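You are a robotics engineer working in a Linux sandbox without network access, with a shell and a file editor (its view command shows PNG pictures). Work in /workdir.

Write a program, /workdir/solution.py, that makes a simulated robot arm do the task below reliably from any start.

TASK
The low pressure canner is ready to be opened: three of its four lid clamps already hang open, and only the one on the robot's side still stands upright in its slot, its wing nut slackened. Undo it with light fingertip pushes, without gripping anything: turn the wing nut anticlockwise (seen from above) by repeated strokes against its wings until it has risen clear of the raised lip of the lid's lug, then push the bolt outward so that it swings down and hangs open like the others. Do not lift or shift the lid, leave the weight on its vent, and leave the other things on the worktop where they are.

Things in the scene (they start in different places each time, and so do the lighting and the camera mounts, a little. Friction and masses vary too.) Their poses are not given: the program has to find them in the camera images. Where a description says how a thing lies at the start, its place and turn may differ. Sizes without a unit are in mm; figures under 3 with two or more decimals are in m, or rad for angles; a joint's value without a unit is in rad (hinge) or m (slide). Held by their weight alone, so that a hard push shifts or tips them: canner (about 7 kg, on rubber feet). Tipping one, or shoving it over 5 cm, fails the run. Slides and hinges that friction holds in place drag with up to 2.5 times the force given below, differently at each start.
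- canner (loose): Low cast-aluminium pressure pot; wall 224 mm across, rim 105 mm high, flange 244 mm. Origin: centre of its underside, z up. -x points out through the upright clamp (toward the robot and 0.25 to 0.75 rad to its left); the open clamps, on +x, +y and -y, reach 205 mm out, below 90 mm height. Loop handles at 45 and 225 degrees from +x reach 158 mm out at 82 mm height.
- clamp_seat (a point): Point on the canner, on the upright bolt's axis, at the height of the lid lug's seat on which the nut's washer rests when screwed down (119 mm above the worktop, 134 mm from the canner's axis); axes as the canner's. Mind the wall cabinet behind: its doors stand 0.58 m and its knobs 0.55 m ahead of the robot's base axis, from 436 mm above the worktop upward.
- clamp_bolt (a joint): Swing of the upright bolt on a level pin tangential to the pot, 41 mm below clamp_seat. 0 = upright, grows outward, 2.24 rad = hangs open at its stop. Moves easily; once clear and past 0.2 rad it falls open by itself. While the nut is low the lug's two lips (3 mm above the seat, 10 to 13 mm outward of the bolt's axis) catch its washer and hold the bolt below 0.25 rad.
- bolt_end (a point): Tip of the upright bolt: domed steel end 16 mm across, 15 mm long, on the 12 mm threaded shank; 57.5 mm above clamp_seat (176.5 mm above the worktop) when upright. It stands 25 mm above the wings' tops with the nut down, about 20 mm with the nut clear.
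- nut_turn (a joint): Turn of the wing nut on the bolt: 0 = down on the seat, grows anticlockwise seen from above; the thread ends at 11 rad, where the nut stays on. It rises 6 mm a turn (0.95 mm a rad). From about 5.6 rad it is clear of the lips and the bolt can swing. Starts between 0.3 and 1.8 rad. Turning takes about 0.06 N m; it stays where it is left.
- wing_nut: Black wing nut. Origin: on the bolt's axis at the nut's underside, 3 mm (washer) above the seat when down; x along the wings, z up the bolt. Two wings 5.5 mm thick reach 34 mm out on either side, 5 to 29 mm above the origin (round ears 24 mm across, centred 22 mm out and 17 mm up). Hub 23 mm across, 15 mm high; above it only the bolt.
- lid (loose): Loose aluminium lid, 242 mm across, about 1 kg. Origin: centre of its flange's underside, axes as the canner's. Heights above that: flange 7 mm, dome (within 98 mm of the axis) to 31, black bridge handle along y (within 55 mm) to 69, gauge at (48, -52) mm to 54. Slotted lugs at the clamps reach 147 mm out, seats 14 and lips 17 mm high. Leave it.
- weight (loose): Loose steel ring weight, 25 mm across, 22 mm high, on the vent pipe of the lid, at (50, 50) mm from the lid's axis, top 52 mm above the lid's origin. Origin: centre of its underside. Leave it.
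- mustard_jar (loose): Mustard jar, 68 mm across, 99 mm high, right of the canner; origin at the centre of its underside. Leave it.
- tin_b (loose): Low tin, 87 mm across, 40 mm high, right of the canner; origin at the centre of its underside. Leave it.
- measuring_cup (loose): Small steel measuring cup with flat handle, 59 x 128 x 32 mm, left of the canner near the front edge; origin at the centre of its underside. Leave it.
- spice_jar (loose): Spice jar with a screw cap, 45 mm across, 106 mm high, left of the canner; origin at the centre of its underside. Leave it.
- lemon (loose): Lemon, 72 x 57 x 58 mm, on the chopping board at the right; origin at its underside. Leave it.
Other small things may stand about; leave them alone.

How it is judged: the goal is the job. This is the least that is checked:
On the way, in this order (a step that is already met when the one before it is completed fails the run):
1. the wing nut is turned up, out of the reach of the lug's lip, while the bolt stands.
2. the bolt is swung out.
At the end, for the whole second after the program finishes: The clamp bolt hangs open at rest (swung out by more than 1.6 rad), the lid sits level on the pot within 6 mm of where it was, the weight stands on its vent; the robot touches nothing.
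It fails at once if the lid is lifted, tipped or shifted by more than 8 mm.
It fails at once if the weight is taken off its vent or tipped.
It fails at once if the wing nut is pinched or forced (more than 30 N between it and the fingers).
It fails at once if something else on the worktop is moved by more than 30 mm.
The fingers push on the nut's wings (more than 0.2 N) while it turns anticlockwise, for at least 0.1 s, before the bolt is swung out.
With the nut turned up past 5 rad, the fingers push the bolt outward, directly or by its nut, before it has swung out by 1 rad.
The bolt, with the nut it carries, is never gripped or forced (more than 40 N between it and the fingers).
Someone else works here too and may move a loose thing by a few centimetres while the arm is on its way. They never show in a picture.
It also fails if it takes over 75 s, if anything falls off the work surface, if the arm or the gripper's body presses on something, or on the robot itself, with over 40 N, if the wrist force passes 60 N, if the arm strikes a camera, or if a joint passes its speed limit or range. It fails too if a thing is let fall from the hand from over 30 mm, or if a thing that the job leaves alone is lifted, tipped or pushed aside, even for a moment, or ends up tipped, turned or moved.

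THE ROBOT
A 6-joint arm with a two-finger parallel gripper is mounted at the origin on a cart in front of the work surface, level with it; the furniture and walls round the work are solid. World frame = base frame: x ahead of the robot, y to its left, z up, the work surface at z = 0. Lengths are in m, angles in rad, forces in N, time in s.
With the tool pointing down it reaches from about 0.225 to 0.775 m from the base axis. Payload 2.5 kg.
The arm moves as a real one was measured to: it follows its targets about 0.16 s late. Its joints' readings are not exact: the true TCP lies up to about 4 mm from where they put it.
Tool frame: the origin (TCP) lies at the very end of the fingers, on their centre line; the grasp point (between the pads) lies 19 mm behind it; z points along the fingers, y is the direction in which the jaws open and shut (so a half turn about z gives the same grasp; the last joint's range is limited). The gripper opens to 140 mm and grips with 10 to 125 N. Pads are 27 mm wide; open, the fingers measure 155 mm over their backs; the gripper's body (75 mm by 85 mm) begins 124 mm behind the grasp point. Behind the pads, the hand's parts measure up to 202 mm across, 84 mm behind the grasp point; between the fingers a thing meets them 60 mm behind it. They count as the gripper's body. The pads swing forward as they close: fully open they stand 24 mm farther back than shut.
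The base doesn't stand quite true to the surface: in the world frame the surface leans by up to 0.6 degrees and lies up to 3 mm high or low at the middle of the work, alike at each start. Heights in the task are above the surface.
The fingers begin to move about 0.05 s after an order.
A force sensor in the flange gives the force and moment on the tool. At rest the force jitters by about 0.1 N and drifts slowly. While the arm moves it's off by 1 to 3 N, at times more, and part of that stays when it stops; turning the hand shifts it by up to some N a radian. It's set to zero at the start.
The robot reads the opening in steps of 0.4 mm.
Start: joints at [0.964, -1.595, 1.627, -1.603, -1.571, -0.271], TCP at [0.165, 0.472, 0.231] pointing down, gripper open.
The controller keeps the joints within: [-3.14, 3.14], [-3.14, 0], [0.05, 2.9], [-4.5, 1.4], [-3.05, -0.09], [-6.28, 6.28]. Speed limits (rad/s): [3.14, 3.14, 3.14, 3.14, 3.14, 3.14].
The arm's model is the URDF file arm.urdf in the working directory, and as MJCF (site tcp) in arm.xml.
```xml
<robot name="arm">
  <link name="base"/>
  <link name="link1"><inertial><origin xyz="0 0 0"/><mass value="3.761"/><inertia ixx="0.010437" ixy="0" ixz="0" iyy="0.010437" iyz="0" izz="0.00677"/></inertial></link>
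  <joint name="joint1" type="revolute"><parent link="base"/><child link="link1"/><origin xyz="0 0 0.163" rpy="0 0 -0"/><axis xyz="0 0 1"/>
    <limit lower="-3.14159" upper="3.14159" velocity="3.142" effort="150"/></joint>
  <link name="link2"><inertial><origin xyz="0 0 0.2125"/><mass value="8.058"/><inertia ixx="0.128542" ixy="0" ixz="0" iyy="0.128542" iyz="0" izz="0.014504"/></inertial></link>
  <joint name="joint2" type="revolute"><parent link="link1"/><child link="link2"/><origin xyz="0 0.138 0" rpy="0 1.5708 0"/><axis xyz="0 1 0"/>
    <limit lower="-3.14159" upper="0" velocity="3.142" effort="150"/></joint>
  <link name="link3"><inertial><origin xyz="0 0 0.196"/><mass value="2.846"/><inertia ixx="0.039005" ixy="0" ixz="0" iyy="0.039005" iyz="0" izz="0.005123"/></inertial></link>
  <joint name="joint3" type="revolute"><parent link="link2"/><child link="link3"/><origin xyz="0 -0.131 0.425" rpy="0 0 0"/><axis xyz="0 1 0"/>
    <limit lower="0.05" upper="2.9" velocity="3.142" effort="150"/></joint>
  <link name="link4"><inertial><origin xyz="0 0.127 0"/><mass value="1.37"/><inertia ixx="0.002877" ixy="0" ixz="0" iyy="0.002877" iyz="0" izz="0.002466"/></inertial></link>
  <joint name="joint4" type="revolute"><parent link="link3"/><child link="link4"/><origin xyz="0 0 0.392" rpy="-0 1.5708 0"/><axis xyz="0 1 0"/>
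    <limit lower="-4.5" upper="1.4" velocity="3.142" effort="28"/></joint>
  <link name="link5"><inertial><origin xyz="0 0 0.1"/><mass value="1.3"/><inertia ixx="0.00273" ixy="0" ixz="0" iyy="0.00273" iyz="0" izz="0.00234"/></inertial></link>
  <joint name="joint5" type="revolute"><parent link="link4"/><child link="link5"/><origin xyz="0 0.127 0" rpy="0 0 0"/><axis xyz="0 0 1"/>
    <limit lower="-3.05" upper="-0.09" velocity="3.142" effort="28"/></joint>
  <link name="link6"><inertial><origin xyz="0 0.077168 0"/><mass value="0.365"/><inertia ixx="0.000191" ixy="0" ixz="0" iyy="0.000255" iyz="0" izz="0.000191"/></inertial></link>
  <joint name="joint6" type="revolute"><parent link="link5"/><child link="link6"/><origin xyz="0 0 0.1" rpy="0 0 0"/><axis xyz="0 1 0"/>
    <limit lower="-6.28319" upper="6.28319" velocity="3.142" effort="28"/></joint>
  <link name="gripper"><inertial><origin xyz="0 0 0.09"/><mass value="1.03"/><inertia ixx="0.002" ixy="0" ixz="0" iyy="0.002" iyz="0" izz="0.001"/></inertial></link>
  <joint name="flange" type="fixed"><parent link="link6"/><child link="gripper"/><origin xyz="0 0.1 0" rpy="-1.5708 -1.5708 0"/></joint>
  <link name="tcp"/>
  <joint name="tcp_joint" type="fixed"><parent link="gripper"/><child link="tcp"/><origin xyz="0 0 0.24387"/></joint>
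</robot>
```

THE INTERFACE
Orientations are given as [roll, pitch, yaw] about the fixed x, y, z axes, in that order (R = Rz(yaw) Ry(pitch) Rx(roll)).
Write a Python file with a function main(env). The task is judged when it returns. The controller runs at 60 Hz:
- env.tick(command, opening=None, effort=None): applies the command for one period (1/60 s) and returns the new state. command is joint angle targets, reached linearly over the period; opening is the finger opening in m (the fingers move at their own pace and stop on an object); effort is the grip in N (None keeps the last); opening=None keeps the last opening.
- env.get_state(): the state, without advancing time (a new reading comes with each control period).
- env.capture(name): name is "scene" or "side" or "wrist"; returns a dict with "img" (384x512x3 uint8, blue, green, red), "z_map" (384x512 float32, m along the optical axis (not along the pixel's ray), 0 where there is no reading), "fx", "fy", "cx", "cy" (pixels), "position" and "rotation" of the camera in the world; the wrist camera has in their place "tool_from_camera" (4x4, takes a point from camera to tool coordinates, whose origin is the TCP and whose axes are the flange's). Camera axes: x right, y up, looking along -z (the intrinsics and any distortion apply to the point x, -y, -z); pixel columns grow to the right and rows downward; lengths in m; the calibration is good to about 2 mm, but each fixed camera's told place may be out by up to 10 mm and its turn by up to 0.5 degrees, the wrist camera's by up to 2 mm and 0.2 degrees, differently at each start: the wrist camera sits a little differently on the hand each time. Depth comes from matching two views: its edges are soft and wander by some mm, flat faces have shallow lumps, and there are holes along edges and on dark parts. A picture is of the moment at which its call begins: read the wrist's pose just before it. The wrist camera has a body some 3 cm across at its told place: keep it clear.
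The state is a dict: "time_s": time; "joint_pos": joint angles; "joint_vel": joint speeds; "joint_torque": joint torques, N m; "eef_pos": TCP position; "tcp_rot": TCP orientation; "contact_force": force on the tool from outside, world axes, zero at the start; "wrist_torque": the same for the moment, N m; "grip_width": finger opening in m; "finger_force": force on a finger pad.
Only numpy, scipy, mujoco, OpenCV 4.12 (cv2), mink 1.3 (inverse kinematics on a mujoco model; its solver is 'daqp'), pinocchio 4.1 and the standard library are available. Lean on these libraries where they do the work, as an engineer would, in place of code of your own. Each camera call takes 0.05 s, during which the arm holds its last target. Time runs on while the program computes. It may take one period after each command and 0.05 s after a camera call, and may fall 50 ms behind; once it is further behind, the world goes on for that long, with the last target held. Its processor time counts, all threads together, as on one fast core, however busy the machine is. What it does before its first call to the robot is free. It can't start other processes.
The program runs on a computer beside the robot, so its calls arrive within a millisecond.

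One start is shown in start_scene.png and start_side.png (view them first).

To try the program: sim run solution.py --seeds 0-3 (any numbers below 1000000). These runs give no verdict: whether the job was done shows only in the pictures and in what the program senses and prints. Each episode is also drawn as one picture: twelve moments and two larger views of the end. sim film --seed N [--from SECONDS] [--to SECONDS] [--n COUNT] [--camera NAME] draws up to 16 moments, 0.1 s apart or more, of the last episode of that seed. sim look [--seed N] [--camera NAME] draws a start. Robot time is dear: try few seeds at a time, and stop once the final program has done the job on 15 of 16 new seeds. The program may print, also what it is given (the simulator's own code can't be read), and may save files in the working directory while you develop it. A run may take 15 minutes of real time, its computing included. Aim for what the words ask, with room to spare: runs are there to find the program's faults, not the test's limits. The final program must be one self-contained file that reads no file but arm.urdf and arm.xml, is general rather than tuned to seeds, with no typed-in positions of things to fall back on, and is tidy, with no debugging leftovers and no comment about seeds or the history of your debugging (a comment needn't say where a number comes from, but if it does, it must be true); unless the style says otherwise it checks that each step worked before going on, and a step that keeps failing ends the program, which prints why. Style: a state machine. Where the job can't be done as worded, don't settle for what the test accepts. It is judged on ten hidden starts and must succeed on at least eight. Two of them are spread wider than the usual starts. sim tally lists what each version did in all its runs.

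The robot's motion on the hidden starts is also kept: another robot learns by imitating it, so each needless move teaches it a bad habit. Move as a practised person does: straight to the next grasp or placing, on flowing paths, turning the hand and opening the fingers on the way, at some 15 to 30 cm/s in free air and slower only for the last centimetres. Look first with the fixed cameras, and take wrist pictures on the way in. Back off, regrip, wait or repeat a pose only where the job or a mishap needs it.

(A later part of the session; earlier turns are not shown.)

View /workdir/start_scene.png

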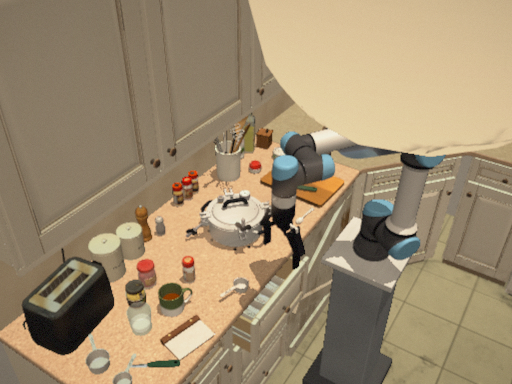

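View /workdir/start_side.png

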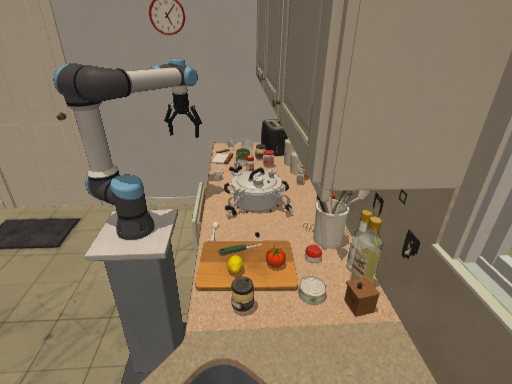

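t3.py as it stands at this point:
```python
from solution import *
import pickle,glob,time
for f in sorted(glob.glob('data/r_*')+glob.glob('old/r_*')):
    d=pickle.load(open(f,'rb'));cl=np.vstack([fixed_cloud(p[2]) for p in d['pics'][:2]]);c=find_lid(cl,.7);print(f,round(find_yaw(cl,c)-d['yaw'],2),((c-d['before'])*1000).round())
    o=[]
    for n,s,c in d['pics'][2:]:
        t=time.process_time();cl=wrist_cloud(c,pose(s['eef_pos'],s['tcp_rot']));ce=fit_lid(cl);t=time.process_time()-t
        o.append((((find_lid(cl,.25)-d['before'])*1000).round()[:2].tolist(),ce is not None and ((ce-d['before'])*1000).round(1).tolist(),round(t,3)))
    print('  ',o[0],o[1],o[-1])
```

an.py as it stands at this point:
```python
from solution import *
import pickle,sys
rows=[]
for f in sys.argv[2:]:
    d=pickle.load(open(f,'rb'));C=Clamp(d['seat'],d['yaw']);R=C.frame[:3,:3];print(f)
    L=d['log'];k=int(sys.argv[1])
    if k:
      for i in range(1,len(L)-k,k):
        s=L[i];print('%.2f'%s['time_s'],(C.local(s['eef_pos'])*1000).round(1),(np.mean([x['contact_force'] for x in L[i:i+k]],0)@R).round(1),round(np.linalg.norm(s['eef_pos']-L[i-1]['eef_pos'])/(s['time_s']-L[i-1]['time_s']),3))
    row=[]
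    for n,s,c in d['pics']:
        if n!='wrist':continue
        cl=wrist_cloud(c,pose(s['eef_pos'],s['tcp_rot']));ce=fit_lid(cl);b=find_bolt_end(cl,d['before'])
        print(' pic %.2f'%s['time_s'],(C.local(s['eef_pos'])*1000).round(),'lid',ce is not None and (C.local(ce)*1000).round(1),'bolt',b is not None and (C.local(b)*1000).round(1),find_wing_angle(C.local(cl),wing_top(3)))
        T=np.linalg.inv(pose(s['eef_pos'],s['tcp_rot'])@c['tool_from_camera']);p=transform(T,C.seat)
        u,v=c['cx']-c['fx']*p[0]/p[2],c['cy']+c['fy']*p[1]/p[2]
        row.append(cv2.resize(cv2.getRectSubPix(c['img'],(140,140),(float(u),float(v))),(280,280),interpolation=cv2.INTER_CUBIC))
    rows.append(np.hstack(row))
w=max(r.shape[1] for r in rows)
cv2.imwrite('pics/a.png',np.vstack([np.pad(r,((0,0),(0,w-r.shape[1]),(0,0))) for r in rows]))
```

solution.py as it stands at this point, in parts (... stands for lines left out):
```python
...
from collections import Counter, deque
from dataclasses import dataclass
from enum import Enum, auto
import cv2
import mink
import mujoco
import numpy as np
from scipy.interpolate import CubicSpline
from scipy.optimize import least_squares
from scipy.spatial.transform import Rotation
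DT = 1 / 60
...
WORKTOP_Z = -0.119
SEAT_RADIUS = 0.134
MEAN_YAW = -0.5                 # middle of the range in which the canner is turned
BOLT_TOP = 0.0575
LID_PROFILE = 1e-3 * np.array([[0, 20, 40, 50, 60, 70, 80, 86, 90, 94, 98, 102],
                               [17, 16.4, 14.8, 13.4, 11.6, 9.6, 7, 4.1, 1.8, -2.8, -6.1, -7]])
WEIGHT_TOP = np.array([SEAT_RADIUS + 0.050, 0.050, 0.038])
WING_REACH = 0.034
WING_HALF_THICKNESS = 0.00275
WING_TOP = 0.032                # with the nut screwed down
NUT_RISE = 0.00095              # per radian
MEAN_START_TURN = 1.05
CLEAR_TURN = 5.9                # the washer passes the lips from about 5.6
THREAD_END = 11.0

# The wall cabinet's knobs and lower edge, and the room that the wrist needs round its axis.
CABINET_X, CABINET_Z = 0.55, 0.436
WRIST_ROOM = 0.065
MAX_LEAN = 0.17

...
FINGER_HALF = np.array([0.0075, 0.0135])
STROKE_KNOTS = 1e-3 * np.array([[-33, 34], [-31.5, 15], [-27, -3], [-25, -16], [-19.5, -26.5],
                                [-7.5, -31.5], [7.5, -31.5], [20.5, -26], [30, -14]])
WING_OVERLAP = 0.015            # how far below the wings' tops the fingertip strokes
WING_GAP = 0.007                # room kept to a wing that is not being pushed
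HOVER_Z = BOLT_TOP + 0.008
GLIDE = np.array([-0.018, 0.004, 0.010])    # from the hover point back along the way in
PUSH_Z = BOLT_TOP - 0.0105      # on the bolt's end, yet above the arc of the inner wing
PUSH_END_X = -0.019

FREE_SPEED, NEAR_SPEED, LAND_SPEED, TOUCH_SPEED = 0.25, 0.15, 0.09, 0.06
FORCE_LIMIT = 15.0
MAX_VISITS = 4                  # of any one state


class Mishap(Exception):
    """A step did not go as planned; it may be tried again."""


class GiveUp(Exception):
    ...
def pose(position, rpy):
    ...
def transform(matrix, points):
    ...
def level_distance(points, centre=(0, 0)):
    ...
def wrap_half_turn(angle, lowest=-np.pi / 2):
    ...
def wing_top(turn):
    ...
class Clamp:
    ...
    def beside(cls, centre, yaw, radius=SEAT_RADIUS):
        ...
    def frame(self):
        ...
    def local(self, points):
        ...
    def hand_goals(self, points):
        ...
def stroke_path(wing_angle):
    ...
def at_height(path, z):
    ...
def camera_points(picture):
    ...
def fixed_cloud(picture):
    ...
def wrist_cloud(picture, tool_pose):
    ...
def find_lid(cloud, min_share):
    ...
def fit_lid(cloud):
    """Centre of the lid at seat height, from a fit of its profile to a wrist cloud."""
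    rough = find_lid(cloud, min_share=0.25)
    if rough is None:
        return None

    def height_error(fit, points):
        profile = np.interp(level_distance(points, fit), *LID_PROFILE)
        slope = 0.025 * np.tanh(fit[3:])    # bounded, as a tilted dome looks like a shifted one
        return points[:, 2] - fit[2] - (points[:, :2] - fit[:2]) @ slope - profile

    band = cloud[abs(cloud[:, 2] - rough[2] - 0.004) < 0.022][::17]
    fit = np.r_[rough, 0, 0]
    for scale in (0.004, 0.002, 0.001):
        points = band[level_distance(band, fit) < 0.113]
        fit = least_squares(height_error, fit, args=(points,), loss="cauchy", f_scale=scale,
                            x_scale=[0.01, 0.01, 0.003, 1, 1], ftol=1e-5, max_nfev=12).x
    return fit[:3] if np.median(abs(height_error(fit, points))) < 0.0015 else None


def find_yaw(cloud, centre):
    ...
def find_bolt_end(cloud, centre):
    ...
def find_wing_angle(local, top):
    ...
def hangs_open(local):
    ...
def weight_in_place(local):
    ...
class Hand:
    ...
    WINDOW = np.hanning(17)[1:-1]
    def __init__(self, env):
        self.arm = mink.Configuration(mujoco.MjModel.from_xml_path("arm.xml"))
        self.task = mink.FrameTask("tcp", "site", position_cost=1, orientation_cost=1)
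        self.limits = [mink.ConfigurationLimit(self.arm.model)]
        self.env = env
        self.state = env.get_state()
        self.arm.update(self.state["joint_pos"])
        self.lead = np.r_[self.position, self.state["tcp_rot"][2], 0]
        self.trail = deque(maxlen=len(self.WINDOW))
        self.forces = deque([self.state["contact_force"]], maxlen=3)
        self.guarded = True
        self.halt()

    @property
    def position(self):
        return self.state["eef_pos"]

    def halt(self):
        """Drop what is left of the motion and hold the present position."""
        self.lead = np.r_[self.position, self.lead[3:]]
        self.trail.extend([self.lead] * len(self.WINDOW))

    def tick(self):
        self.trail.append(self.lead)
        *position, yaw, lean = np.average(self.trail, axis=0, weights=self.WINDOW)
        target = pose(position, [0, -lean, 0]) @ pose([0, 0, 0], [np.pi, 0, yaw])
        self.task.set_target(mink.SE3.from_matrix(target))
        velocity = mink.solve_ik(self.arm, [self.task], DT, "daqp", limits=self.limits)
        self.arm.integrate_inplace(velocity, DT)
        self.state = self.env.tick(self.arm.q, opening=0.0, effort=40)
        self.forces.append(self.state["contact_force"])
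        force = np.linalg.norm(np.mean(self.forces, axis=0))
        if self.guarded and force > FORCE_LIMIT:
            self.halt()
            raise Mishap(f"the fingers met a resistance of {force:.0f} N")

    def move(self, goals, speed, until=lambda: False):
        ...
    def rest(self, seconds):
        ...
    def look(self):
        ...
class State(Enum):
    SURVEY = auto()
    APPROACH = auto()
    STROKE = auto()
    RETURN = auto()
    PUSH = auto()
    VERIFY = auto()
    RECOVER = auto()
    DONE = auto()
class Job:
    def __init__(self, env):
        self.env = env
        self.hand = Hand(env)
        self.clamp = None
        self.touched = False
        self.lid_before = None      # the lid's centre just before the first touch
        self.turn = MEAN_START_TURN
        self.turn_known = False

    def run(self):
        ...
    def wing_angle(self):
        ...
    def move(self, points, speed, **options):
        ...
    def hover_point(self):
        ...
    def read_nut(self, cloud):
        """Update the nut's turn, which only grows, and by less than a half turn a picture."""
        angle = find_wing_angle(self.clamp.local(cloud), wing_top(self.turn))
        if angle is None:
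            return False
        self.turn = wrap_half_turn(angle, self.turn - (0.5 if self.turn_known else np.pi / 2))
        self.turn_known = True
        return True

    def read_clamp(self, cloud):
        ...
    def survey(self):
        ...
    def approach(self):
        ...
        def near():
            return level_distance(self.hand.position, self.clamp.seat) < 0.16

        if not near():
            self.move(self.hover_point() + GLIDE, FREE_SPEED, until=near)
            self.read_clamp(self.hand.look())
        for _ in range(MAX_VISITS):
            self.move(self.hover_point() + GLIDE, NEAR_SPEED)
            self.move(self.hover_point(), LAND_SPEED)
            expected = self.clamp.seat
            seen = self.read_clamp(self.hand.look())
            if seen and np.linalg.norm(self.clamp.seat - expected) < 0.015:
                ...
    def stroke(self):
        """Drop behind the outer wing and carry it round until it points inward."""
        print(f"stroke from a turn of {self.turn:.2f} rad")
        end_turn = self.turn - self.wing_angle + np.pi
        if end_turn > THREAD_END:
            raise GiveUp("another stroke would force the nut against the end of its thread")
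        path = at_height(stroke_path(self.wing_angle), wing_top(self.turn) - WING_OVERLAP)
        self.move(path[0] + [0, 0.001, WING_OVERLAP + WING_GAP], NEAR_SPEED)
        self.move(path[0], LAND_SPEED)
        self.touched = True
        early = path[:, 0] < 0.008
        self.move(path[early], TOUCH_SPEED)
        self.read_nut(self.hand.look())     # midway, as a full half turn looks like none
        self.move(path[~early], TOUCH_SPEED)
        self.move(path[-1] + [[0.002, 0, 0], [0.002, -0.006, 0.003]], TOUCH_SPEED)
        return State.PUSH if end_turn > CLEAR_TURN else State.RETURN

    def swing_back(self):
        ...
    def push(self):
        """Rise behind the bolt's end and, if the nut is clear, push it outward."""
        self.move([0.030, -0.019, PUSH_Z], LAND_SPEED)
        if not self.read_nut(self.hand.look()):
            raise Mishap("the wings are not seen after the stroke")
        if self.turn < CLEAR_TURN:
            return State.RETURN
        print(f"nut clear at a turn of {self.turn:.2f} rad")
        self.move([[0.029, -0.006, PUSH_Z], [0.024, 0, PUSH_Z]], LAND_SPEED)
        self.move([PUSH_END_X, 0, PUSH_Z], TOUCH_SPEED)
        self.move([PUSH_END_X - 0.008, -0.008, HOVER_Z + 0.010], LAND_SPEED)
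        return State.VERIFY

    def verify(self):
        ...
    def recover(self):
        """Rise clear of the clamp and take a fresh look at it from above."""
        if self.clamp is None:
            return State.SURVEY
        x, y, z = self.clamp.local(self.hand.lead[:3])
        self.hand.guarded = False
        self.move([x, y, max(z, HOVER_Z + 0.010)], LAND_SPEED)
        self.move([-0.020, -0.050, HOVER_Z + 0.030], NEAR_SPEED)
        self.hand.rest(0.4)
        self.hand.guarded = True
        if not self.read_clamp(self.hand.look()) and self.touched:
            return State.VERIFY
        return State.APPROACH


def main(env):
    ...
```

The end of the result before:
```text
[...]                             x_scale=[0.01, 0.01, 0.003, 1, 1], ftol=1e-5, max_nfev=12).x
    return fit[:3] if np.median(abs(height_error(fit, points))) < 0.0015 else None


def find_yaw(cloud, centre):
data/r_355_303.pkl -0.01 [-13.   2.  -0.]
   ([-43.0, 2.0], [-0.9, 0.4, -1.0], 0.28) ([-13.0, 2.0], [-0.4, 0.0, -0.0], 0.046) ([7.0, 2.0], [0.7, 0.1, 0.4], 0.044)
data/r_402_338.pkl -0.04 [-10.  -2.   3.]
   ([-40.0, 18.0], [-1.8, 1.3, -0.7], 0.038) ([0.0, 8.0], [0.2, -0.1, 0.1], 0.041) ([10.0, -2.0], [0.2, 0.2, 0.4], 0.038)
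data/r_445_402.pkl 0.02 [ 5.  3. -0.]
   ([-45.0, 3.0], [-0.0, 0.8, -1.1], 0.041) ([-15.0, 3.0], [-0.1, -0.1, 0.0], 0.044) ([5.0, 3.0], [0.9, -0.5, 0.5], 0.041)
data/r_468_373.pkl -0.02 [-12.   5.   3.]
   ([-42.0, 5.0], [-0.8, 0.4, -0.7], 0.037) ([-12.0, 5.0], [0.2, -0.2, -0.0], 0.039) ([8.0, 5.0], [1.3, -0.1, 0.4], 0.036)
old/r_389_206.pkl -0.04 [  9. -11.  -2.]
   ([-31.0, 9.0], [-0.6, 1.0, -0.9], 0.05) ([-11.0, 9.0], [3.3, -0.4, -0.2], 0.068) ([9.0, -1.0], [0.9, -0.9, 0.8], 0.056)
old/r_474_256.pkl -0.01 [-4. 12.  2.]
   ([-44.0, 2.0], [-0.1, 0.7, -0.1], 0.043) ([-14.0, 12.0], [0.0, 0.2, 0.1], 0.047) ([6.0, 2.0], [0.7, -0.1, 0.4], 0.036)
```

```bash
cd /workdir; python - <<'E'
s=open('solution.py').read()
def rep(a,b):
    global s
    assert s.count(a)==1,a
    s=s.replace(a,b)
rep("""        slope = 0.025 * np.tanh(fit[3:])    # bounded, as a tilted dome looks like a shifted one
""","")
rep("@ slope - profile","@ fit[3:] - profile")
rep("    fit = np.r_[rough, 0, 0]\n","""    fit = np.r_[rough, 0, 0]                    # centre and two slopes
    bound = np.r_[[np.inf] * 3, 0.025, 0.025]   # a tilted dome would pass for a shifted one
""")
rep("x_scale=[0.01, 0.01, 0.003, 1, 1], ftol=1e-5, max_nfev=12","bounds=(-bound, bound), ftol=1e-4, gtol=None, max_nfev=12")
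rep("MEAN_START_TURN = 1.05\n","MEAN_START_TURN = 1.05\nLOWEST_TURN = -0.3              # nut fully down, less an allowance for the reading's error\n")
rep("        self.turn_known = False\n","")
rep("""self.turn - (0.5 if self.turn_known else np.pi / 2))
        self.turn_known = True
""","""self.turn - 0.5 if self.touched else LOWEST_TURN)
""")
rep("FORCE_LIMIT = 15.0\n","FORCE_LIMIT = 15.0\nPUSH_FORCE_LIMIT = 5.0          # a bolt caught on the lips would drag the lid along\n")
rep("""        self.guarded = True
        self.halt()
""","""        self.guard(FORCE_LIMIT)
        self.halt()
""")
rep("    def halt(self):",'''    def guard(self, limit):
        """From now on, stop if the force on the hand changes by more than limit."""
        self.force_limit, self.tare = limit, np.mean(self.forces, axis=0)

    def halt(self):''')
rep("""axis=0))
        if self.guarded and force > FORCE_LIMIT:""","""axis=0) - self.tare)
        if force > self.force_limit:""")
rep("self.hand.guarded = False","self.hand.guard(np.inf)")
rep("self.hand.guarded = True","self.hand.guard(FORCE_LIMIT)")
rep("        self.move([PUSH_END_X, 0, PUSH_Z]","        self.hand.guard(PUSH_FORCE_LIMIT)\n        self.move([PUSH_END_X, 0, PUSH_Z]")
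rep("expected) < 0.015","expected) < 0.012")
rep("""        early = path[:, 0] < 0.008
        self.move(path[early], TOUCH_SPEED)
""","""        midway = max(np.sum(path[:, 0] < 0.008), 1)
        self.move(path[:midway], TOUCH_SPEED)
""")
rep("path[~early]","path[midway:]")
rep("# midway, as a full half turn looks like none","# now, as a full half turn looks like none")
open('solution.py','w').write(s)
E
OMP_NUM_THREADS=1 python t3.py
mv data/r_* old
cat > inj_a.py <<'E'

_cap=Rec.capture
def cap(s,n):
    c=_cap(s,n);c=dict(c);d=np.array([.025,.03,0])
    if n!='wrist': c['position']=c['position']+d
    elif len(s.pics)==3:
        T=c['tool_from_camera'].copy();T[:3,3]+=pose([0,0,0],s.e.get_state()['tcp_rot'])[:3,:3].T@d;c['tool_from_camera']=T
    return c
Rec.capture=cap
_t=Rec.tick
def tk(s,q,**k):
    r=dict(_t(s,q,**k))
    if 7.3<r['time_s']<7.45: r['contact_force']=r['contact_force']+[25,0,0]
    return r
Rec.tick=tk
E
cat solution.py rec_tail.py inj_a.py > inj.py; sim run inj.py --seeds 0; python an.py 12 data/r_*
```

View /workdir/pics/a.png

```text
data/r_355_303.pkl -0.01 [-13.   2.  -0.]
   ([-43.0, 2.0], [-0.9, 0.4, -1.0], 0.065) ([-13.0, 2.0], [-0.4, 0.0, -0.0], 0.033) ([7.0, 2.0], [0.7, 0.1, 0.4], 0.032)
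data/r_402_338.pkl -0.04 [-10.  -2.   3.]
   ([-40.0, 18.0], [-1.8, 1.2, -0.7], 0.04) ([0.0, 8.0], [0.1, -0.1, 0.1], 0.036) ([10.0, -2.0], [0.2, 0.2, 0.4], 0.043)
data/r_445_402.pkl 0.02 [ 5.  3. -0.]
   ([-45.0, 3.0], [-1.6, 0.8, -0.5], 0.044) ([-15.0, 3.0], [-0.1, -0.1, 0.0], 0.044) ([5.0, 3.0], [0.9, -0.5, 0.5], 0.033)
data/r_468_373.pkl -0.02 [-12.   5.   3.]
   ([-42.0, 5.0], [-0.8, 0.4, -0.7], 0.033) ([-12.0, 5.0], [0.2, -0.2, -0.0], 0.033) ([8.0, 5.0], [1.3, -0.1, 0.4], 0.033)
old/r_389_206.pkl -0.04 [  9. -11.  -2.]
   ([-31.0, 9.0], [-0.6, 1.0, -0.9], 0.023) ([-11.0, 9.0], [0.2, -0.2, -0.0], 0.037) ([9.0, -1.0], [0.9, -0.9, 0.8], 0.037)
old/r_474_256.pkl -0.01 [-4. 12.  2.]
   ([-44.0, 2.0], [-0.1, 0.7, -0.1], 0.03) ([-14.0, 12.0], [0.0, 0.2, 0.1], 0.032) ([6.0, 2.0], [0.7, -0.1, 0.4], 0.035)
seed 0: ran (15.62 s, 0.22 s of it while the program computed)
  peaks (forces smoothed over 0.04 s; joint_speed as a share of its limit): {'wrist_N': 5.12, 'joint_speed': 0.18}
  printed:
    stroke from a turn of 1.62 rad
    stroke from a turn of 3.11 rad
    nut clear at a turn of 6.28 rad
    PUSH: the fingers met a resistance of 9 N
    stroke from a turn of 6.26 rad
    nut clear at a turn of 9.45 rad
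    done: the bolt hangs open; lid and weight are in place
    data/r_302_319.pkl -0.29
seed 0 drawn, picture: /workdir/pics/film_12_0.png
1 run
data/r_302_319.pkl
0.18 [-175.9  106.7  111.1] [-0.7  0.3 -0. ] 0.0
0.38 [-171.5  104.1  109.8] [-1.5  0.8 -0.4] 0.091
0.58 [-140.4   85.7  101.1] [-1.7 -0.1 -0.1] 0.234
0.83 [-98.6  60.9  89.3] [-0.7 -0.7 -0.8] 0.199
1.03 [-67.9  47.5  81. ] [-0.5  0.5 -0.3] 0.155
1.28 [-37.8  38.2  71.9] [-0.7  0.5 -0.5] 0.092
1.48 [-27.9  33.   66.7] [ 0.1  1.1 -0.4] 0.051
1.68 [-39.   17.2  70.1] [-1.   0.4 -0.5] 0.129
1.93 [-45.2   1.9  71. ] [-0.8  0.7  0. ] 0.04
2.13 [-34.3  -5.6  62.1] [-1.3  0.6  0.2] 0.117
2.33 [-21.5 -21.2  45.4] [-0.5 -0.1 -0.7] 0.122
2.53 [-17.1 -27.6  28. ] [-0.9  0.2 -0.7] 0.082
2.73 [-11.  -30.7  19.6] [-3.5  1.4  0.9] 0.052
2.98 [  0.4 -32.1  18.5] [-4.4  0.4 -0.2] 0.046
3.18 [ 11.1 -30.5  18.3] [-3.8 -1.6 -0.1] 0.057
3.38 [ 21.2 -25.1  18.3] [-3.3 -1.4 -0.4] 0.058
3.58 [ 28.8 -17.9  18.5] [-0.9 -0.  -1.5] 0.036
3.78 [ 27.9 -23.6  24.4] [ 0.4 -0.1 -0.6] 0.095
3.98 [  8.6 -33.3  35.9] [-0.7 -0.5  0.2] 0.138
4.23 [-19.5 -26.9  41.5] [-1.1 -0.9 -0.5] 0.098
4.43 [-28.9  -4.9  42.3] [-0.6  0.6 -0.4] 0.137
4.63 [-30.5  18.7  40.2] [-0.6  0.   0. ] 0.084
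4.83 [-30.8  23.2  27.3] [-0.4  0.5 -0.6] 0.065
5.03 [-29.9  15.9  21.3] [-3.9  2.5  1.5] 0.051
5.23 [-27.6   5.1  20.9] [-1.4  3.6  1.2] 0.06
5.43 [-24.9  -6.5  20.9] [-1.8  2.6  0.1] 0.061
5.63 [-22.2 -18.3  20.8] [-2.   1.6  0.2] 0.06
5.83 [-15.5 -27.5  20.7] [-2.8  2.1  0.3] 0.056
6.08 [ -2.7 -31.9  20.6] [-5.   1.  -0.1] 0.045
6.28 [  6.8 -32.   20.6] [-4.6 -0.7 -0.2] 0.055
6.48 [ 17.8 -28.6  20.5] [-3.6 -1.8 -0.3] 0.059
6.68 [ 26.6 -21.3  20.6] [-2.1 -1.1 -0.8] 0.057
6.88 [ 32.4 -18.3  22.4] [-0.8  0.  -0.1] 0.035
7.13 [ 32.7 -19.8  36.2] [-0.6  0.1 -0.2] 0.059
7.33 [ 31.4 -13.5  46. ] [-0.3  0.4 -0.3] 0.066
7.53 [ 31.2 -13.6  47.2] [-0.4  0.5 -1.2] 0.026
7.73 [ 31.5 -14.5  59.6] [-0.1  1.2 -0.1] 0.083
7.93 [ 26.3 -18.4  75.3] [-0.4  0.7 -0.1] 0.105
8.13 [  6.8 -32.5  86. ] [-1.  -0.2  0.1] 0.145
8.33 [-12.5 -46.5  94.2] [-0.9 -0.5  0.2] 0.083
8.58 [-17.9 -50.5  96.2] [ 0.2 -0.2 -0.3] 0.005
8.78 [-20.4 -47.2  95.1] [-0.6 -0.8 -0.3] 0.066
8.98 [-33.2 -28.6  88.7] [-0.7 -0.8  0.4] 0.142
9.18 [-48.8  -5.7  80.7] [-0.9  0.3 -0.2] 0.131
9.43 [-48.4   4.5  71.3] [-0.4 -0.6  0.4] 0.056
9.63 [-38.6  12.1  59.2] [-0.1 -0.1  0.1] 0.119
9.83 [-33.5  23.4  41. ] [-1.   0.4 -0.4] 0.095
10.03 [-32.6  22.5  26.4] [-1.1  1.8 -0.3] 0.053
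10.23 [-31.1  13.3  23.4] [-3.8  2.6  1.8] 0.053
10.43 [-28.3   2.   23.2] [-0.6  3.8  0.7] 0.06
10.63 [-26.   -9.8  23.1] [-1.4  2.   0.6] 0.061
10.83 [-22.4 -21.2  23. ] [-2.1  1.5 -0.4] 0.059
11.03 [-14.1 -28.7  23. ] [-4.   1.8 -0.4] 0.057
11.28 [ -1.8 -31.5  22.9] [-5.4  0.3 -0.5] 0.044
11.48 [  8.7 -30.6  22.8] [-4.3 -1.  -0.2] 0.057
11.68 [ 19.2 -25.9  22.8] [-2.7 -2.1 -0.2] 0.058
11.88 [ 27.3 -18.3  22.9] [-0.7 -0.8 -1.4] 0.047
12.13 [ 31.2 -18.9  30.4] [-0.7  0.1 -0.6] 0.057
12.33 [ 30.4 -17.8  41.7] [-0.7  0.3  0.1] 0.062
12.53 [27.1 -6.6 46.5] [-0.3  0.7 -0.1] 0.069
12.73 [17.  -0.7 46.9] [-0.3 -0.1  0.1] 0.058
12.93 [ 5.3 -0.1 47. ] [ 0.3 -0.1 -0. ] 0.06
13.13 [-6.8  0.  47. ] [-0.5 -0.1 -0.6] 0.06
13.33 [-17.5  -1.   50.1] [-1.2  0.6 -0.5] 0.062
13.53 [-23.5  -4.7  64. ] [-0.7  0.1 -0.5] 0.085
13.73 [-26.4  -7.4  74. ] [-0.3  0.2 -0.3] 0.022
 pic 0.58 [-140.   86.  101.] lid [132.5   1.1  -1.7] bolt False 1.6167085166879864
 pic 1.20 [-46.  40.  75.] lid [134.    0.9  -0.3] bolt False 1.5639215321509983
 pic 1.80 [-46.   8.  72.] lid [ 1.338e+02  1.000e-01 -1.000e-01] bolt [ 0.4 -0.4 55.6] 1.6107377464540535
 pic 2.78 [ -9. -31.  19.] lid [134.   -0.6   0.6] bolt [ 1.5 -0.5 56.6] 1.5315070061709801
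 pic 4.07 [ -2. -34.  39.] lid [133.8  -0.5   0.7] bolt [ 1.8 -0.7 56.5] 3.103936414804398
 pic 5.98 [ -8. -31.  21.] lid [134.2  -0.7   0.6] bolt [ 1.9 -0.3 56.5] 1.5912792430999865
 pic 6.97 [ 33. -19.  26.] lid [1.352e+02 1.000e-01 7.000e-01] bolt [ 3.2 -0.8 56.4] -0.012572321466321338
 pic 8.48 [-17. -50.  96.] lid [134.   -0.4   0.8] bolt [ 0.3 -0.6 56.7] 3.097635257347226
 pic 9.25 [-52.  -0.  78.] lid [133.5   0.    0. ] bolt [ 0.  0. 56.] -0.01964185722034528
 pic 11.12 [-10. -30.  23.] lid [133.9  -0.7   0.6] bolt [ 2.2 -0.4 56.7] 1.5052538276885365
 pic 12.07 [ 31. -18.  27.] lid [135.1  -0.    0.7] bolt [ 3.2 -1.2 56.4] 0.010667832292873262
 pic 14.10 [-27.  -8.  75.] lid [133.8  -0.    0.4] bolt False None
```

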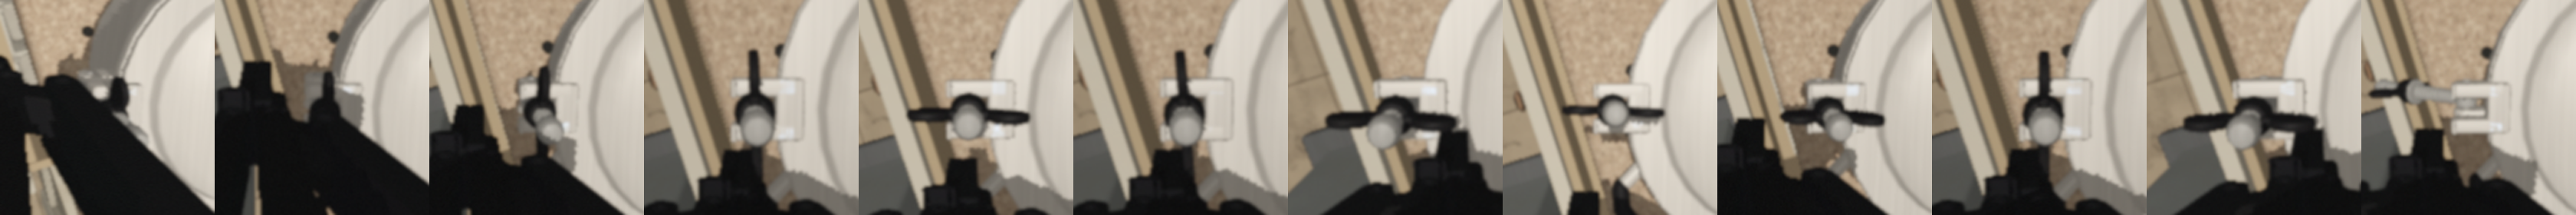

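```bash
cd /workdir; python - <<'E'
s=open('solution.py').read()
a='''        print(f"stroke from a turn'''
if 'have not shut' not in s:
    s=s.replace(a,'''        if self.hand.state["grip_width"] > 0.003:
            raise Mishap("the fingers have not shut")
'''+a)
open('solution.py','w').write(s)
E
sed -n '/^class Hand/,$p' solution.py; sim run solution.py --seeds 100-107
```

```text
class Hand:
    """Leads the shut hand along polylines; a sliding window rounds corners, starts and stops.

    A move returns while the arm is still on its way, so that the next one flows on from it.
    """
    WINDOW = np.hanning(17)[1:-1]

    def __init__(self, env):
        self.arm = mink.Configuration(mujoco.MjModel.from_xml_path("arm.xml"))
        self.task = mink.FrameTask("tcp", "site", position_cost=1, orientation_cost=1)
        self.limits = [mink.ConfigurationLimit(self.arm.model)]
        self.env = env
        self.state = env.get_state()
        self.arm.update(self.state["joint_pos"])
        self.lead = np.r_[self.position, self.state["tcp_rot"][2], 0]
        self.trail = deque(maxlen=len(self.WINDOW))
        self.forces = deque([self.state["contact_force"]], maxlen=3)
        self.guard(FORCE_LIMIT)
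        self.halt()

    @property
    def position(self):
        return self.state["eef_pos"]

    def guard(self, limit):
        """From now on, stop if the force on the hand changes by more than limit."""
        self.force_limit, self.tare = limit, np.mean(self.forces, axis=0)

    def halt(self):
        """Drop what is left of the motion and hold the present position."""
        self.lead = np.r_[self.position, self.lead[3:]]
        self.trail.extend([self.lead] * len(self.WINDOW))

    def tick(self):
        self.trail.append(self.lead)
        *position, yaw, lean = np.average(self.trail, axis=0, weights=self.WINDOW)
        target = pose(position, [0, -lean, 0]) @ pose([0, 0, 0], [np.pi, 0, yaw])
        self.task.set_target(mink.SE3.from_matrix(target))
        velocity = mink.solve_ik(self.arm, [self.task], DT, "daqp", limits=self.limits)
        self.arm.integrate_inplace(velocity, DT)
        self.state = self.env.tick(self.arm.q, opening=0.0, effort=40)
        self.forces.append(self.state["contact_force"])
        force = np.linalg.norm(np.mean(self.forces, axis=0) - self.tare)
        if force > self.force_limit:
            self.halt()
            raise Mishap(f"the fingers met a resistance of {force:.0f} N")

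    def move(self, goals, speed, until=lambda: False):
        path = np.vstack([self.lead, goals])
        legs = np.diff(path, axis=0) * [1, 1, 1, 0.1, 0.25]     # a turn counts as an arc
        length = np.r_[0, np.cumsum(np.linalg.norm(legs, axis=1))]
        ticks = max(round(length[-1] / (speed * DT)), 1)
        for along in np.linspace(0, length[-1], ticks + 1)[1:]:
            self.lead = np.array([np.interp(along, length, column) for column in path.T])
            self.tick()
            if until():
                return

    def rest(self, seconds):
        for _ in range(round(seconds / DT)):
            self.tick()

    def look(self):
        state = self.env.get_state()
        return wrist_cloud(self.env.capture("wrist"), pose(state["eef_pos"], state["tcp_rot"]))


# ---------------------------------------------------------------- the job

class State(Enum):
    SURVEY = auto()
    APPROACH = auto()
    STROKE = auto()
    RETURN = auto()
    PUSH = auto()
    VERIFY = auto()
    RECOVER = auto()
    DONE = auto()


class Job:
    def __init__(self, env):
        self.env = env
        self.hand = Hand(env)
        self.clamp = None
        self.touched = False
        self.lid_before = None      # the lid's centre just before the first touch
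        self.turn = MEAN_START_TURN

    def run(self):
        steps = {State.SURVEY: self.survey, State.APPROACH: self.approach,
                 State.STROKE: self.stroke, State.RETURN: self.swing_back,
                 State.PUSH: self.push, State.VERIFY: self.verify, State.RECOVER: self.recover}
        visits = Counter()
        state, trouble = State.SURVEY, "the nut does not come clear"
        while state is not State.DONE:
            visits[state] += 1
            if visits[state] > MAX_VISITS:
                raise GiveUp(f"{state.name} was tried {MAX_VISITS} times; {trouble}")
            try:
                state = steps[state]()
            except Mishap as mishap:
                print(f"{state.name}: {mishap}")
                state, trouble = State.RECOVER, str(mishap)

    # Helpers

    @property
    def wing_angle(self):
        """How far the wing to be pushed next has turned past pointing outward."""
        return wrap_half_turn(self.turn, lowest=-0.35)

    def move(self, points, speed, **options):
        self.hand.move(self.clamp.hand_goals(points), speed, **options)

    def hover_point(self):
        """Above the start of the next stroke, but where the hand does not hide the bolt."""
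        x, y = stroke_path(self.wing_angle)[0]
        return np.array([x - 0.008, min(y, 0.004), HOVER_Z])

    def read_nut(self, cloud):
        """Update the nut's turn, which only grows, and by less than a half turn a picture."""
        angle = find_wing_angle(self.clamp.local(cloud), wing_top(self.turn))
        if angle is None:
            return False
        self.turn = wrap_half_turn(angle, self.turn - 0.5 if self.touched else LOWEST_TURN)
        return True

    def read_clamp(self, cloud):
        """Update the clamp's pose and the nut's turn; tell whether all was seen and agrees."""
        centre = fit_lid(cloud)
        if centre is None:
            return False
        bolt_end = find_bolt_end(cloud, centre)
        if bolt_end is None:
            self.clamp = Clamp.beside(centre, find_yaw(cloud, centre))
            return False
        inward = centre - bolt_end
        radius = level_distance(inward)
        if self.touched:
            radius = min(radius, SEAT_RADIUS)       # the bolt may by now lean outward
        else:
            self.lid_before = centre
        self.clamp = Clamp.beside(centre, np.arctan2(inward[1], inward[0]), radius)
        return self.read_nut(cloud) and abs(radius - SEAT_RADIUS) < 0.007

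    # States

    def survey(self):
        """Find the canner with the fixed cameras."""
        cloud = np.vstack([fixed_cloud(self.env.capture(name)) for name in ("scene", "side")])
        centre = find_lid(cloud, min_share=0.5)
        if centre is None:
            raise Mishap("the fixed cameras do not show the canner")
        self.clamp = Clamp.beside(centre, find_yaw(cloud, centre))
        return State.APPROACH

    def approach(self):
        """Come in above the first wing, correcting the course from wrist pictures."""
        def near():
            return level_distance(self.hand.position, self.clamp.seat) < 0.16

        if not near():
            self.move(self.hover_point() + GLIDE, FREE_SPEED, until=near)
            self.read_clamp(self.hand.look())
        for _ in range(MAX_VISITS):
            self.move(self.hover_point() + GLIDE, NEAR_SPEED)
            self.move(self.hover_point(), LAND_SPEED)
            expected = self.clamp.seat
            seen = self.read_clamp(self.hand.look())
            if seen and np.linalg.norm(self.clamp.seat - expected) < 0.012:
                return State.STROKE
        raise Mishap("the wrist camera gives no steady view of an upright clamp")

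    def stroke(self):
        """Drop behind the outer wing and carry it round until it points inward."""
        if self.hand.state["grip_width"] > 0.003:
            raise Mishap("the fingers have not shut")
        print(f"stroke from a turn of {self.turn:.2f} rad")
        end_turn = self.turn - self.wing_angle + np.pi
        if end_turn > THREAD_END:
            raise GiveUp("another stroke would force the nut against the end of its thread")
        path = at_height(stroke_path(self.wing_angle), wing_top(self.turn) - WING_OVERLAP)
        self.move(path[0] + [0, 0.001, WING_OVERLAP + WING_GAP], NEAR_SPEED)
        self.move(path[0], LAND_SPEED)
        self.touched = True
        midway = max(np.sum(path[:, 0] < 0.008), 1)
        self.move(path[:midway], TOUCH_SPEED)
        self.read_nut(self.hand.look())     # now, as a full half turn looks like none
        self.move(path[midway:], TOUCH_SPEED)
        self.move(path[-1] + [[0.002, 0, 0], [0.002, -0.006, 0.003]], TOUCH_SPEED)
        return State.PUSH if end_turn > CLEAR_TURN else State.RETURN

    def swing_back(self):
        """Rise and go back round the bolt and over the next wing, checking the stroke."""
        z = wing_top(self.turn + np.pi / 2) + WING_GAP
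        self.move([[0.022, -0.031, z - 0.011], [0.006, -0.036, z - 0.004], [-0.010, -0.035, z],
                   [-0.024, -0.028, z], [-0.031, -0.012, z]], NEAR_SPEED)
        if not self.read_clamp(self.hand.look()):
            raise Mishap("the clamp is not seen standing after the stroke")
        self.move([*stroke_path(self.wing_angle)[0], z], NEAR_SPEED)
        return State.STROKE

    def push(self):
        """Rise behind the bolt's end and, if the nut is clear, push it outward."""
        self.move([0.030, -0.019, PUSH_Z], LAND_SPEED)
        if not self.read_nut(self.hand.look()):
            raise Mishap("the wings are not seen after the stroke")
        if self.turn < CLEAR_TURN:
            return State.RETURN
        print(f"nut clear at a turn of {self.turn:.2f} rad")
        self.move([[0.029, -0.006, PUSH_Z], [0.024, 0, PUSH_Z]], LAND_SPEED)
        self.hand.guard(PUSH_FORCE_LIMIT)
        self.move([PUSH_END_X, 0, PUSH_Z], TOUCH_SPEED)
        self.move([PUSH_END_X - 0.008, -0.008, HOVER_Z + 0.010], LAND_SPEED)
        return State.VERIFY

    def verify(self):
        """Let the bolt come to rest, then check it, the lid and the weight."""
        self.hand.rest(0.7)
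        cloud = self.hand.look()
        local = self.clamp.local(cloud)
        if not hangs_open(local):
            raise Mishap("the bolt does not hang open")
        centre = fit_lid(cloud)
        if centre is None or np.linalg.norm(centre - self.lid_before) > 0.006:
            raise GiveUp("the bolt hangs open, but the lid is not seen where it was")
        if not weight_in_place(local):
            raise GiveUp("the bolt hangs open, but the weight is not seen on its vent")
        print("done: the bolt hangs open; lid and weight are in place")
        return State.DONE

    def recover(self):
        """Rise clear of the clamp and take a fresh look at it from above."""
        if self.clamp is None:
            return State.SURVEY
        x, y, z = self.clamp.local(self.hand.lead[:3])
        self.hand.guard(np.inf)
        self.move([x, y, max(z, HOVER_Z + 0.010)], LAND_SPEED)
        self.move([-0.020, -0.050, HOVER_Z + 0.030], NEAR_SPEED)
        self.hand.rest(0.4)
        self.hand.guard(FORCE_LIMIT)
        if not self.read_clamp(self.hand.look()) and self.touched:
            return State.VERIFY
        return State.APPROACH


def main(env):
    job = Job(env)
    try:
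        job.run()
    except GiveUp as reason:
        print(f"stopped: {reason}")
seed 100: ran (10.6 s, 0.07 s of it while the program computed)
  peaks (forces smoothed over 0.04 s; joint_speed as a share of its limit): {'wrist_N': 4.76, 'joint_speed': 0.18}
  printed:
    stroke from a turn of 1.25 rad
    stroke from a turn of 3.13 rad
    nut clear at a turn of 6.28 rad
    done: the bolt hangs open; lid and weight are in place
seed 101: ran (10.5 s, 0.07 s of it while the program computed)
  peaks (forces smoothed over 0.04 s; joint_speed as a share of its limit): {'wrist_N': 5.05, 'joint_speed': 0.18}
  printed:
    stroke from a turn of 0.97 rad
    stroke from a turn of 3.13 rad
    nut clear at a turn of 6.27 rad
    done: the bolt hangs open; lid and weight are in place
seed 102: ran (9.88 s, 0.08 s of it while the program computed)
  peaks (forces smoothed over 0.04 s; joint_speed as a share of its limit): {'wrist_N': 4.99, 'joint_speed': 0.13}
  printed:
    stroke from a turn of 1.48 rad
    stroke from a turn of 3.15 rad
    nut clear at a turn of 6.32 rad
    done: the bolt hangs open; lid and weight are in place
seed 103: ran (10.42 s, 0.06 s of it while the program computed)
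  peaks (forces smoothed over 0.04 s; joint_speed as a share of its limit): {'wrist_N': 5.3, 'joint_speed': 0.22}
  printed:
    stroke from a turn of 1.17 rad
    stroke from a turn of 3.12 rad
    nut clear at a turn of 6.27 rad
    done: the bolt hangs open; lid and weight are in place
seed 104: ran (10.15 s)
  peaks (forces smoothed over 0.04 s; joint_speed as a share of its limit): {'wrist_N': 4.93, 'joint_speed': 0.15}
  printed:
    stroke from a turn of 1.41 rad
    stroke from a turn of 3.08 rad
    nut clear at a turn of 6.28 rad
    done: the bolt hangs open; lid and weight are in place
seed 105: ran (10.59 s, 0.06 s of it while the program computed)
  peaks (forces smoothed over 0.04 s; joint_speed as a share of its limit): {'wrist_N': 5.74, 'joint_speed': 0.17}
  printed:
    stroke from a turn of 0.60 rad
    stroke from a turn of 3.21 rad
    nut clear at a turn of 6.32 rad
    done: the bolt hangs open; lid and weight are in place
seed 106: ran (10.12 s)
  peaks (forces smoothed over 0.04 s; joint_speed as a share of its limit): {'wrist_N': 5.47, 'joint_speed': 0.19}
  printed:
    stroke from a turn of 1.78 rad
    stroke from a turn of 3.17 rad
    nut clear at a turn of 6.30 rad
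    done: the bolt hangs open; lid and weight are in place
seed 107: ran (10.77 s, 0.05 s of it while the program computed)
  peaks (forces smoothed over 0.04 s; joint_speed as a share of its limit): {'wrist_N': 5.1, 'joint_speed': 0.17}
  printed:
    stroke from a turn of 0.35 rad
    stroke from a turn of 3.20 rad
    nut clear at a turn of 6.31 rad
    done: the bolt hangs open; lid and weight are in place
seed 100 drawn, picture: /workdir/pics/film_20_100.png
seed 101 drawn, picture: /workdir/pics/film_20_101.png
seed 102 drawn, picture: /workdir/pics/film_20_102.png
seed 103 drawn, picture: /workdir/pics/film_20_103.png
seed 104 drawn, picture: /workdir/pics/film_20_104.png
seed 105 drawn, picture: /workdir/pics/film_20_105.png
seed 106 drawn, picture: /workdir/pics/film_20_106.png
seed 107 drawn, picture: /workdir/pics/film_20_107.png
8 run
```

```bash
cd /workdir; sim run solution.py --seeds 108-115 | grep -v drawn; python - <<'E'
import cv2,glob,numpy as np
im=[cv2.resize(cv2.imread(sorted(glob.glob(f'pics/film_*_{s}.png'))[-1])[675:,:600],(480,360)) for s in range(100,116)]
cv2.imwrite('pics/a.png',np.vstack([np.hstack(im[i:i+4]) for i in range(0,16,4)]))
E
sim tally
```

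View /workdir/pics/a.png

```text
seed 108: ran (10.34 s, 0.23 s of it while the program computed)
  peaks (forces smoothed over 0.04 s; joint_speed as a share of its limit): {'wrist_N': 4.66, 'joint_speed': 0.19}
  printed:
    stroke from a turn of 0.89 rad
    stroke from a turn of 3.09 rad
    nut clear at a turn of 6.28 rad
    done: the bolt hangs open; lid and weight are in place
seed 109: ran (10.73 s, 0.05 s of it while the program computed)
  peaks (forces smoothed over 0.04 s; joint_speed as a share of its limit): {'wrist_N': 5.46, 'joint_speed': 0.17}
  printed:
    stroke from a turn of 0.77 rad
    stroke from a turn of 3.19 rad
    nut clear at a turn of 6.27 rad
    done: the bolt hangs open; lid and weight are in place
seed 110: ran (11.03 s)
  peaks (forces smoothed over 0.04 s; joint_speed as a share of its limit): {'wrist_N': 4.94, 'joint_speed': 0.16}
  printed:
    stroke from a turn of 0.40 rad
    stroke from a turn of 3.12 rad
    nut clear at a turn of 6.29 rad
    done: the bolt hangs open; lid and weight are in place
seed 111: ran (10.81 s, 0.38 s of it while the program computed)
  peaks (forces smoothed over 0.04 s; joint_speed as a share of its limit): {'wrist_N': 4.64, 'joint_speed': 0.15}
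  printed:
    stroke from a turn of 0.41 rad
    stroke from a turn of 3.16 rad
    nut clear at a turn of 6.27 rad
    done: the bolt hangs open; lid and weight are in place
seed 112: ran (9.74 s, 0.09 s of it while the program computed)
  peaks (forces smoothed over 0.04 s; joint_speed as a share of its limit): {'wrist_N': 5.55, 'joint_speed': 0.15}
  printed:
    stroke from a turn of 1.77 rad
    stroke from a turn of 3.18 rad
    nut clear at a turn of 6.32 rad
    done: the bolt hangs open; lid and weight are in place
seed 113: ran (10.62 s, 0.08 s of it while the program computed)
  peaks (forces smoothed over 0.04 s; joint_speed as a share of its limit): {'wrist_N': 5.66, 'joint_speed': 0.19}
  printed:
    stroke from a turn of 0.72 rad
    stroke from a turn of 3.24 rad
    nut clear at a turn of 6.36 rad
    done: the bolt hangs open; lid and weight are in place
seed 114: ran (10.57 s, 0.05 s of it while the program computed)
  peaks (forces smoothed over 0.04 s; joint_speed as a share of its limit): {'wrist_N': 4.89, 'joint_speed': 0.24}
  printed:
    stroke from a turn of 0.91 rad
    stroke from a turn of 3.16 rad
    nut clear at a turn of 6.27 rad
    done: the bolt hangs open; lid and weight are in place
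seed 115: ran (10.24 s, 0.06 s of it while the program computed)
  peaks (forces smoothed over 0.04 s; joint_speed as a share of its limit): {'wrist_N': 5.54, 'joint_speed': 0.17}
  printed:
    stroke from a turn of 0.98 rad
    stroke from a turn of 3.22 rad
    nut clear at a turn of 6.34 rad
    done: the bolt hangs open; lid and weight are in place
8 run
version 1, probe0.py: 1 runs, on seeds 0; peak wrist force 0 N, highest fall 0 mm, largest shift of a thing to be left alone 0 mm
version 2, probe1.py: 4 runs, on seeds 0-3; peak wrist force 2 N, highest fall 0 mm, largest shift of a thing to be left alone 0 mm
version 3, rec.py: 2 runs, on seeds 1-2; peak wrist force 6 N, highest fall 0 mm, largest shift of a thing to be left alone 0 mm
version 4, rec.py: 4 runs, on seeds 4-7; peak wrist force 5 N, highest fall 0 mm, largest shift of a thing to be left alone 0 mm
version 5, inj.py: 1 runs, on seeds 0; peak wrist force 5 N, highest fall 0 mm, largest shift of a thing to be left alone 0 mm
version 6, solution.py as it stands: 16 runs, on seeds 100-115; peak wrist force 6 N, highest fall 0 mm, largest shift of a thing to be left alone 0 mm
```

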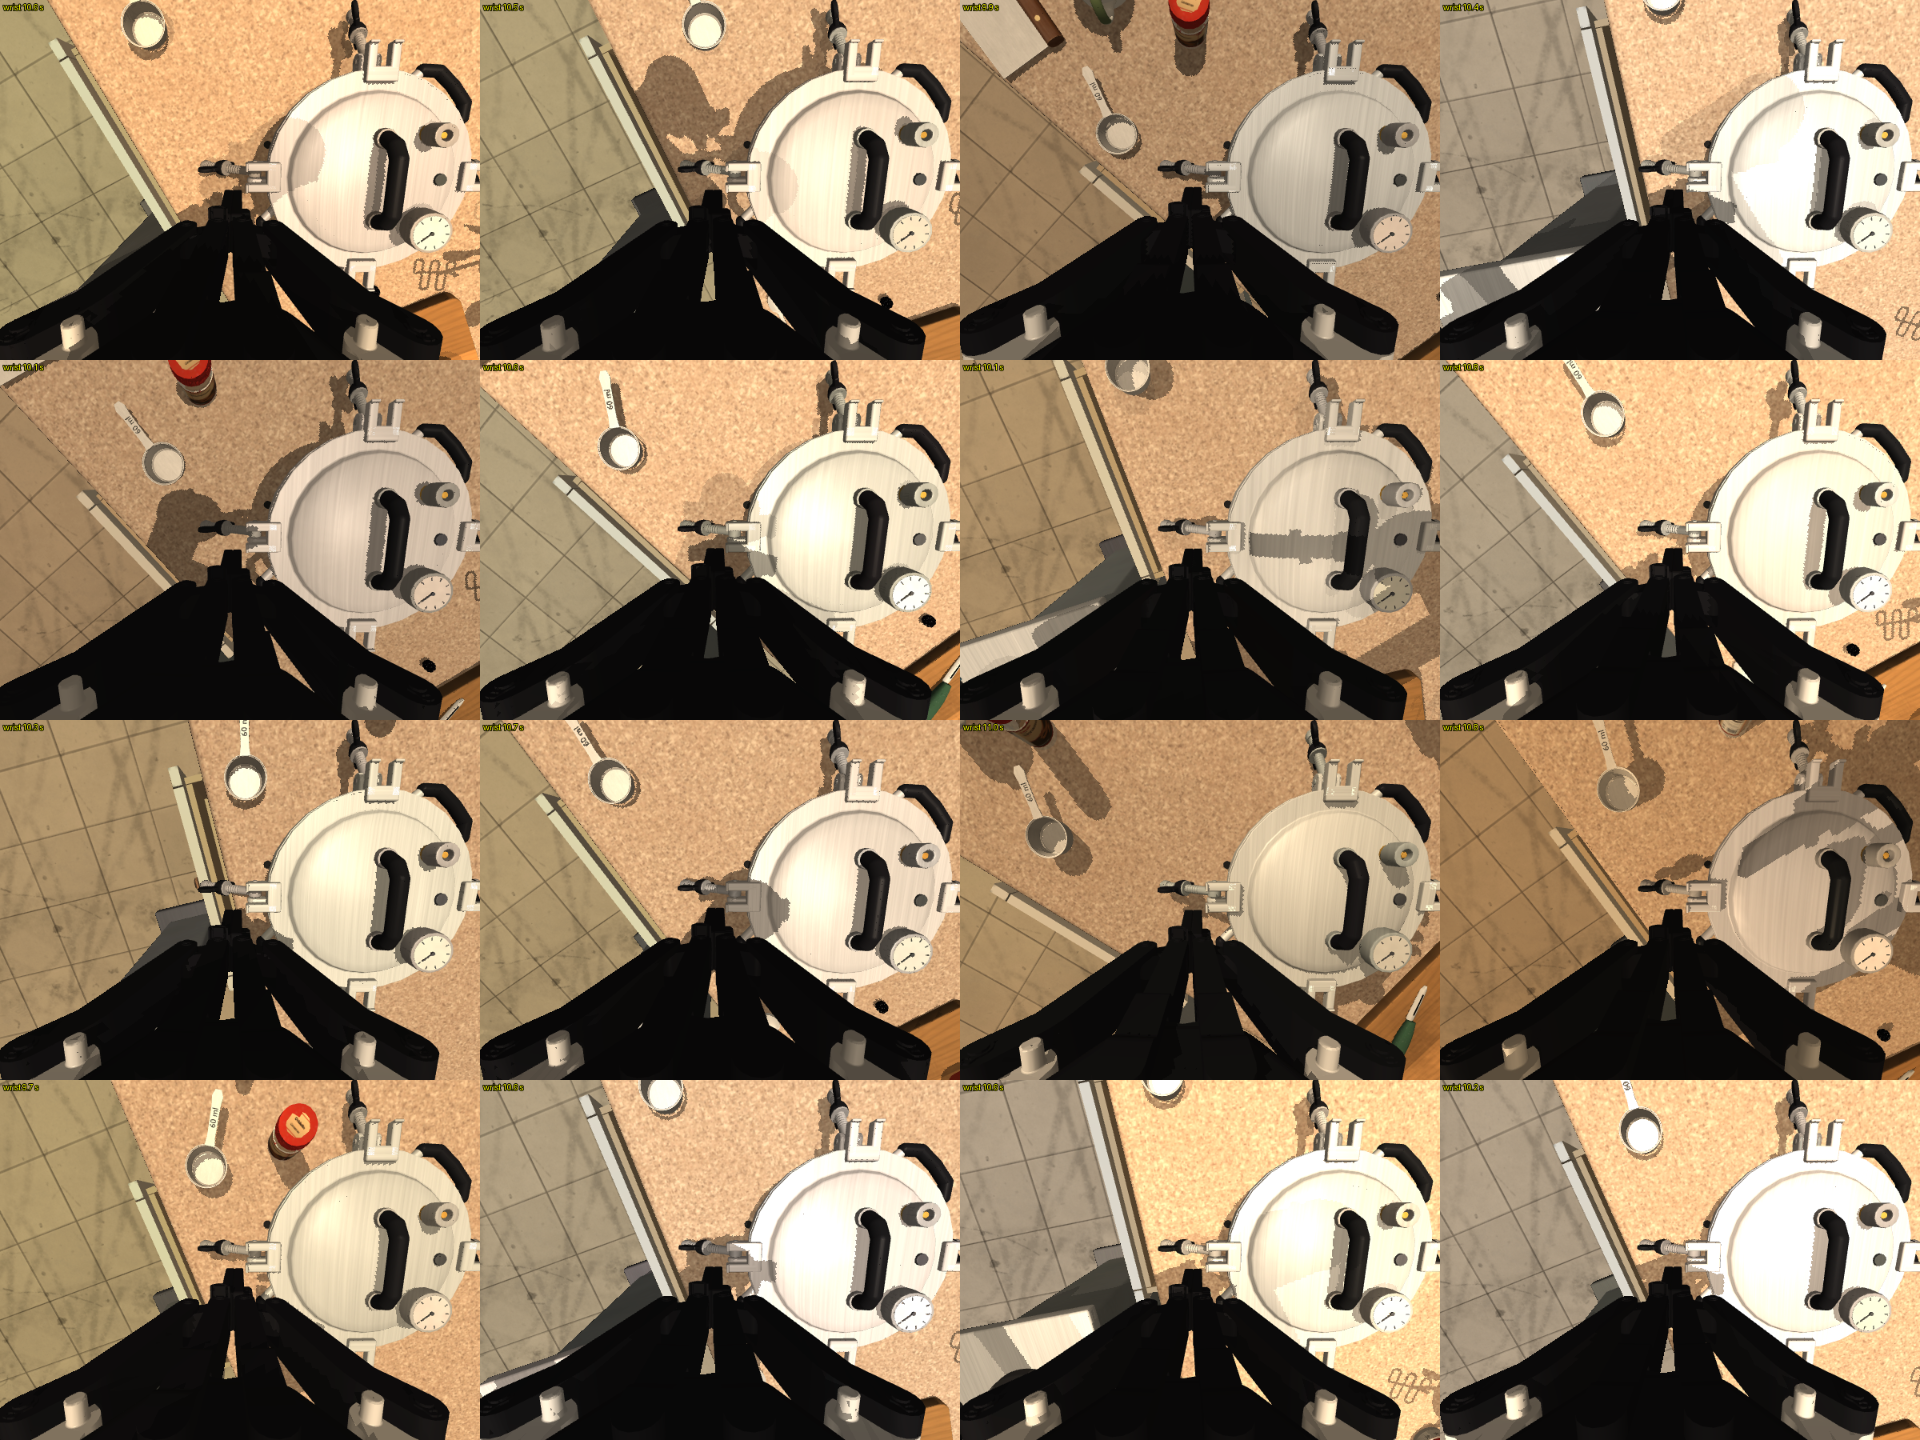

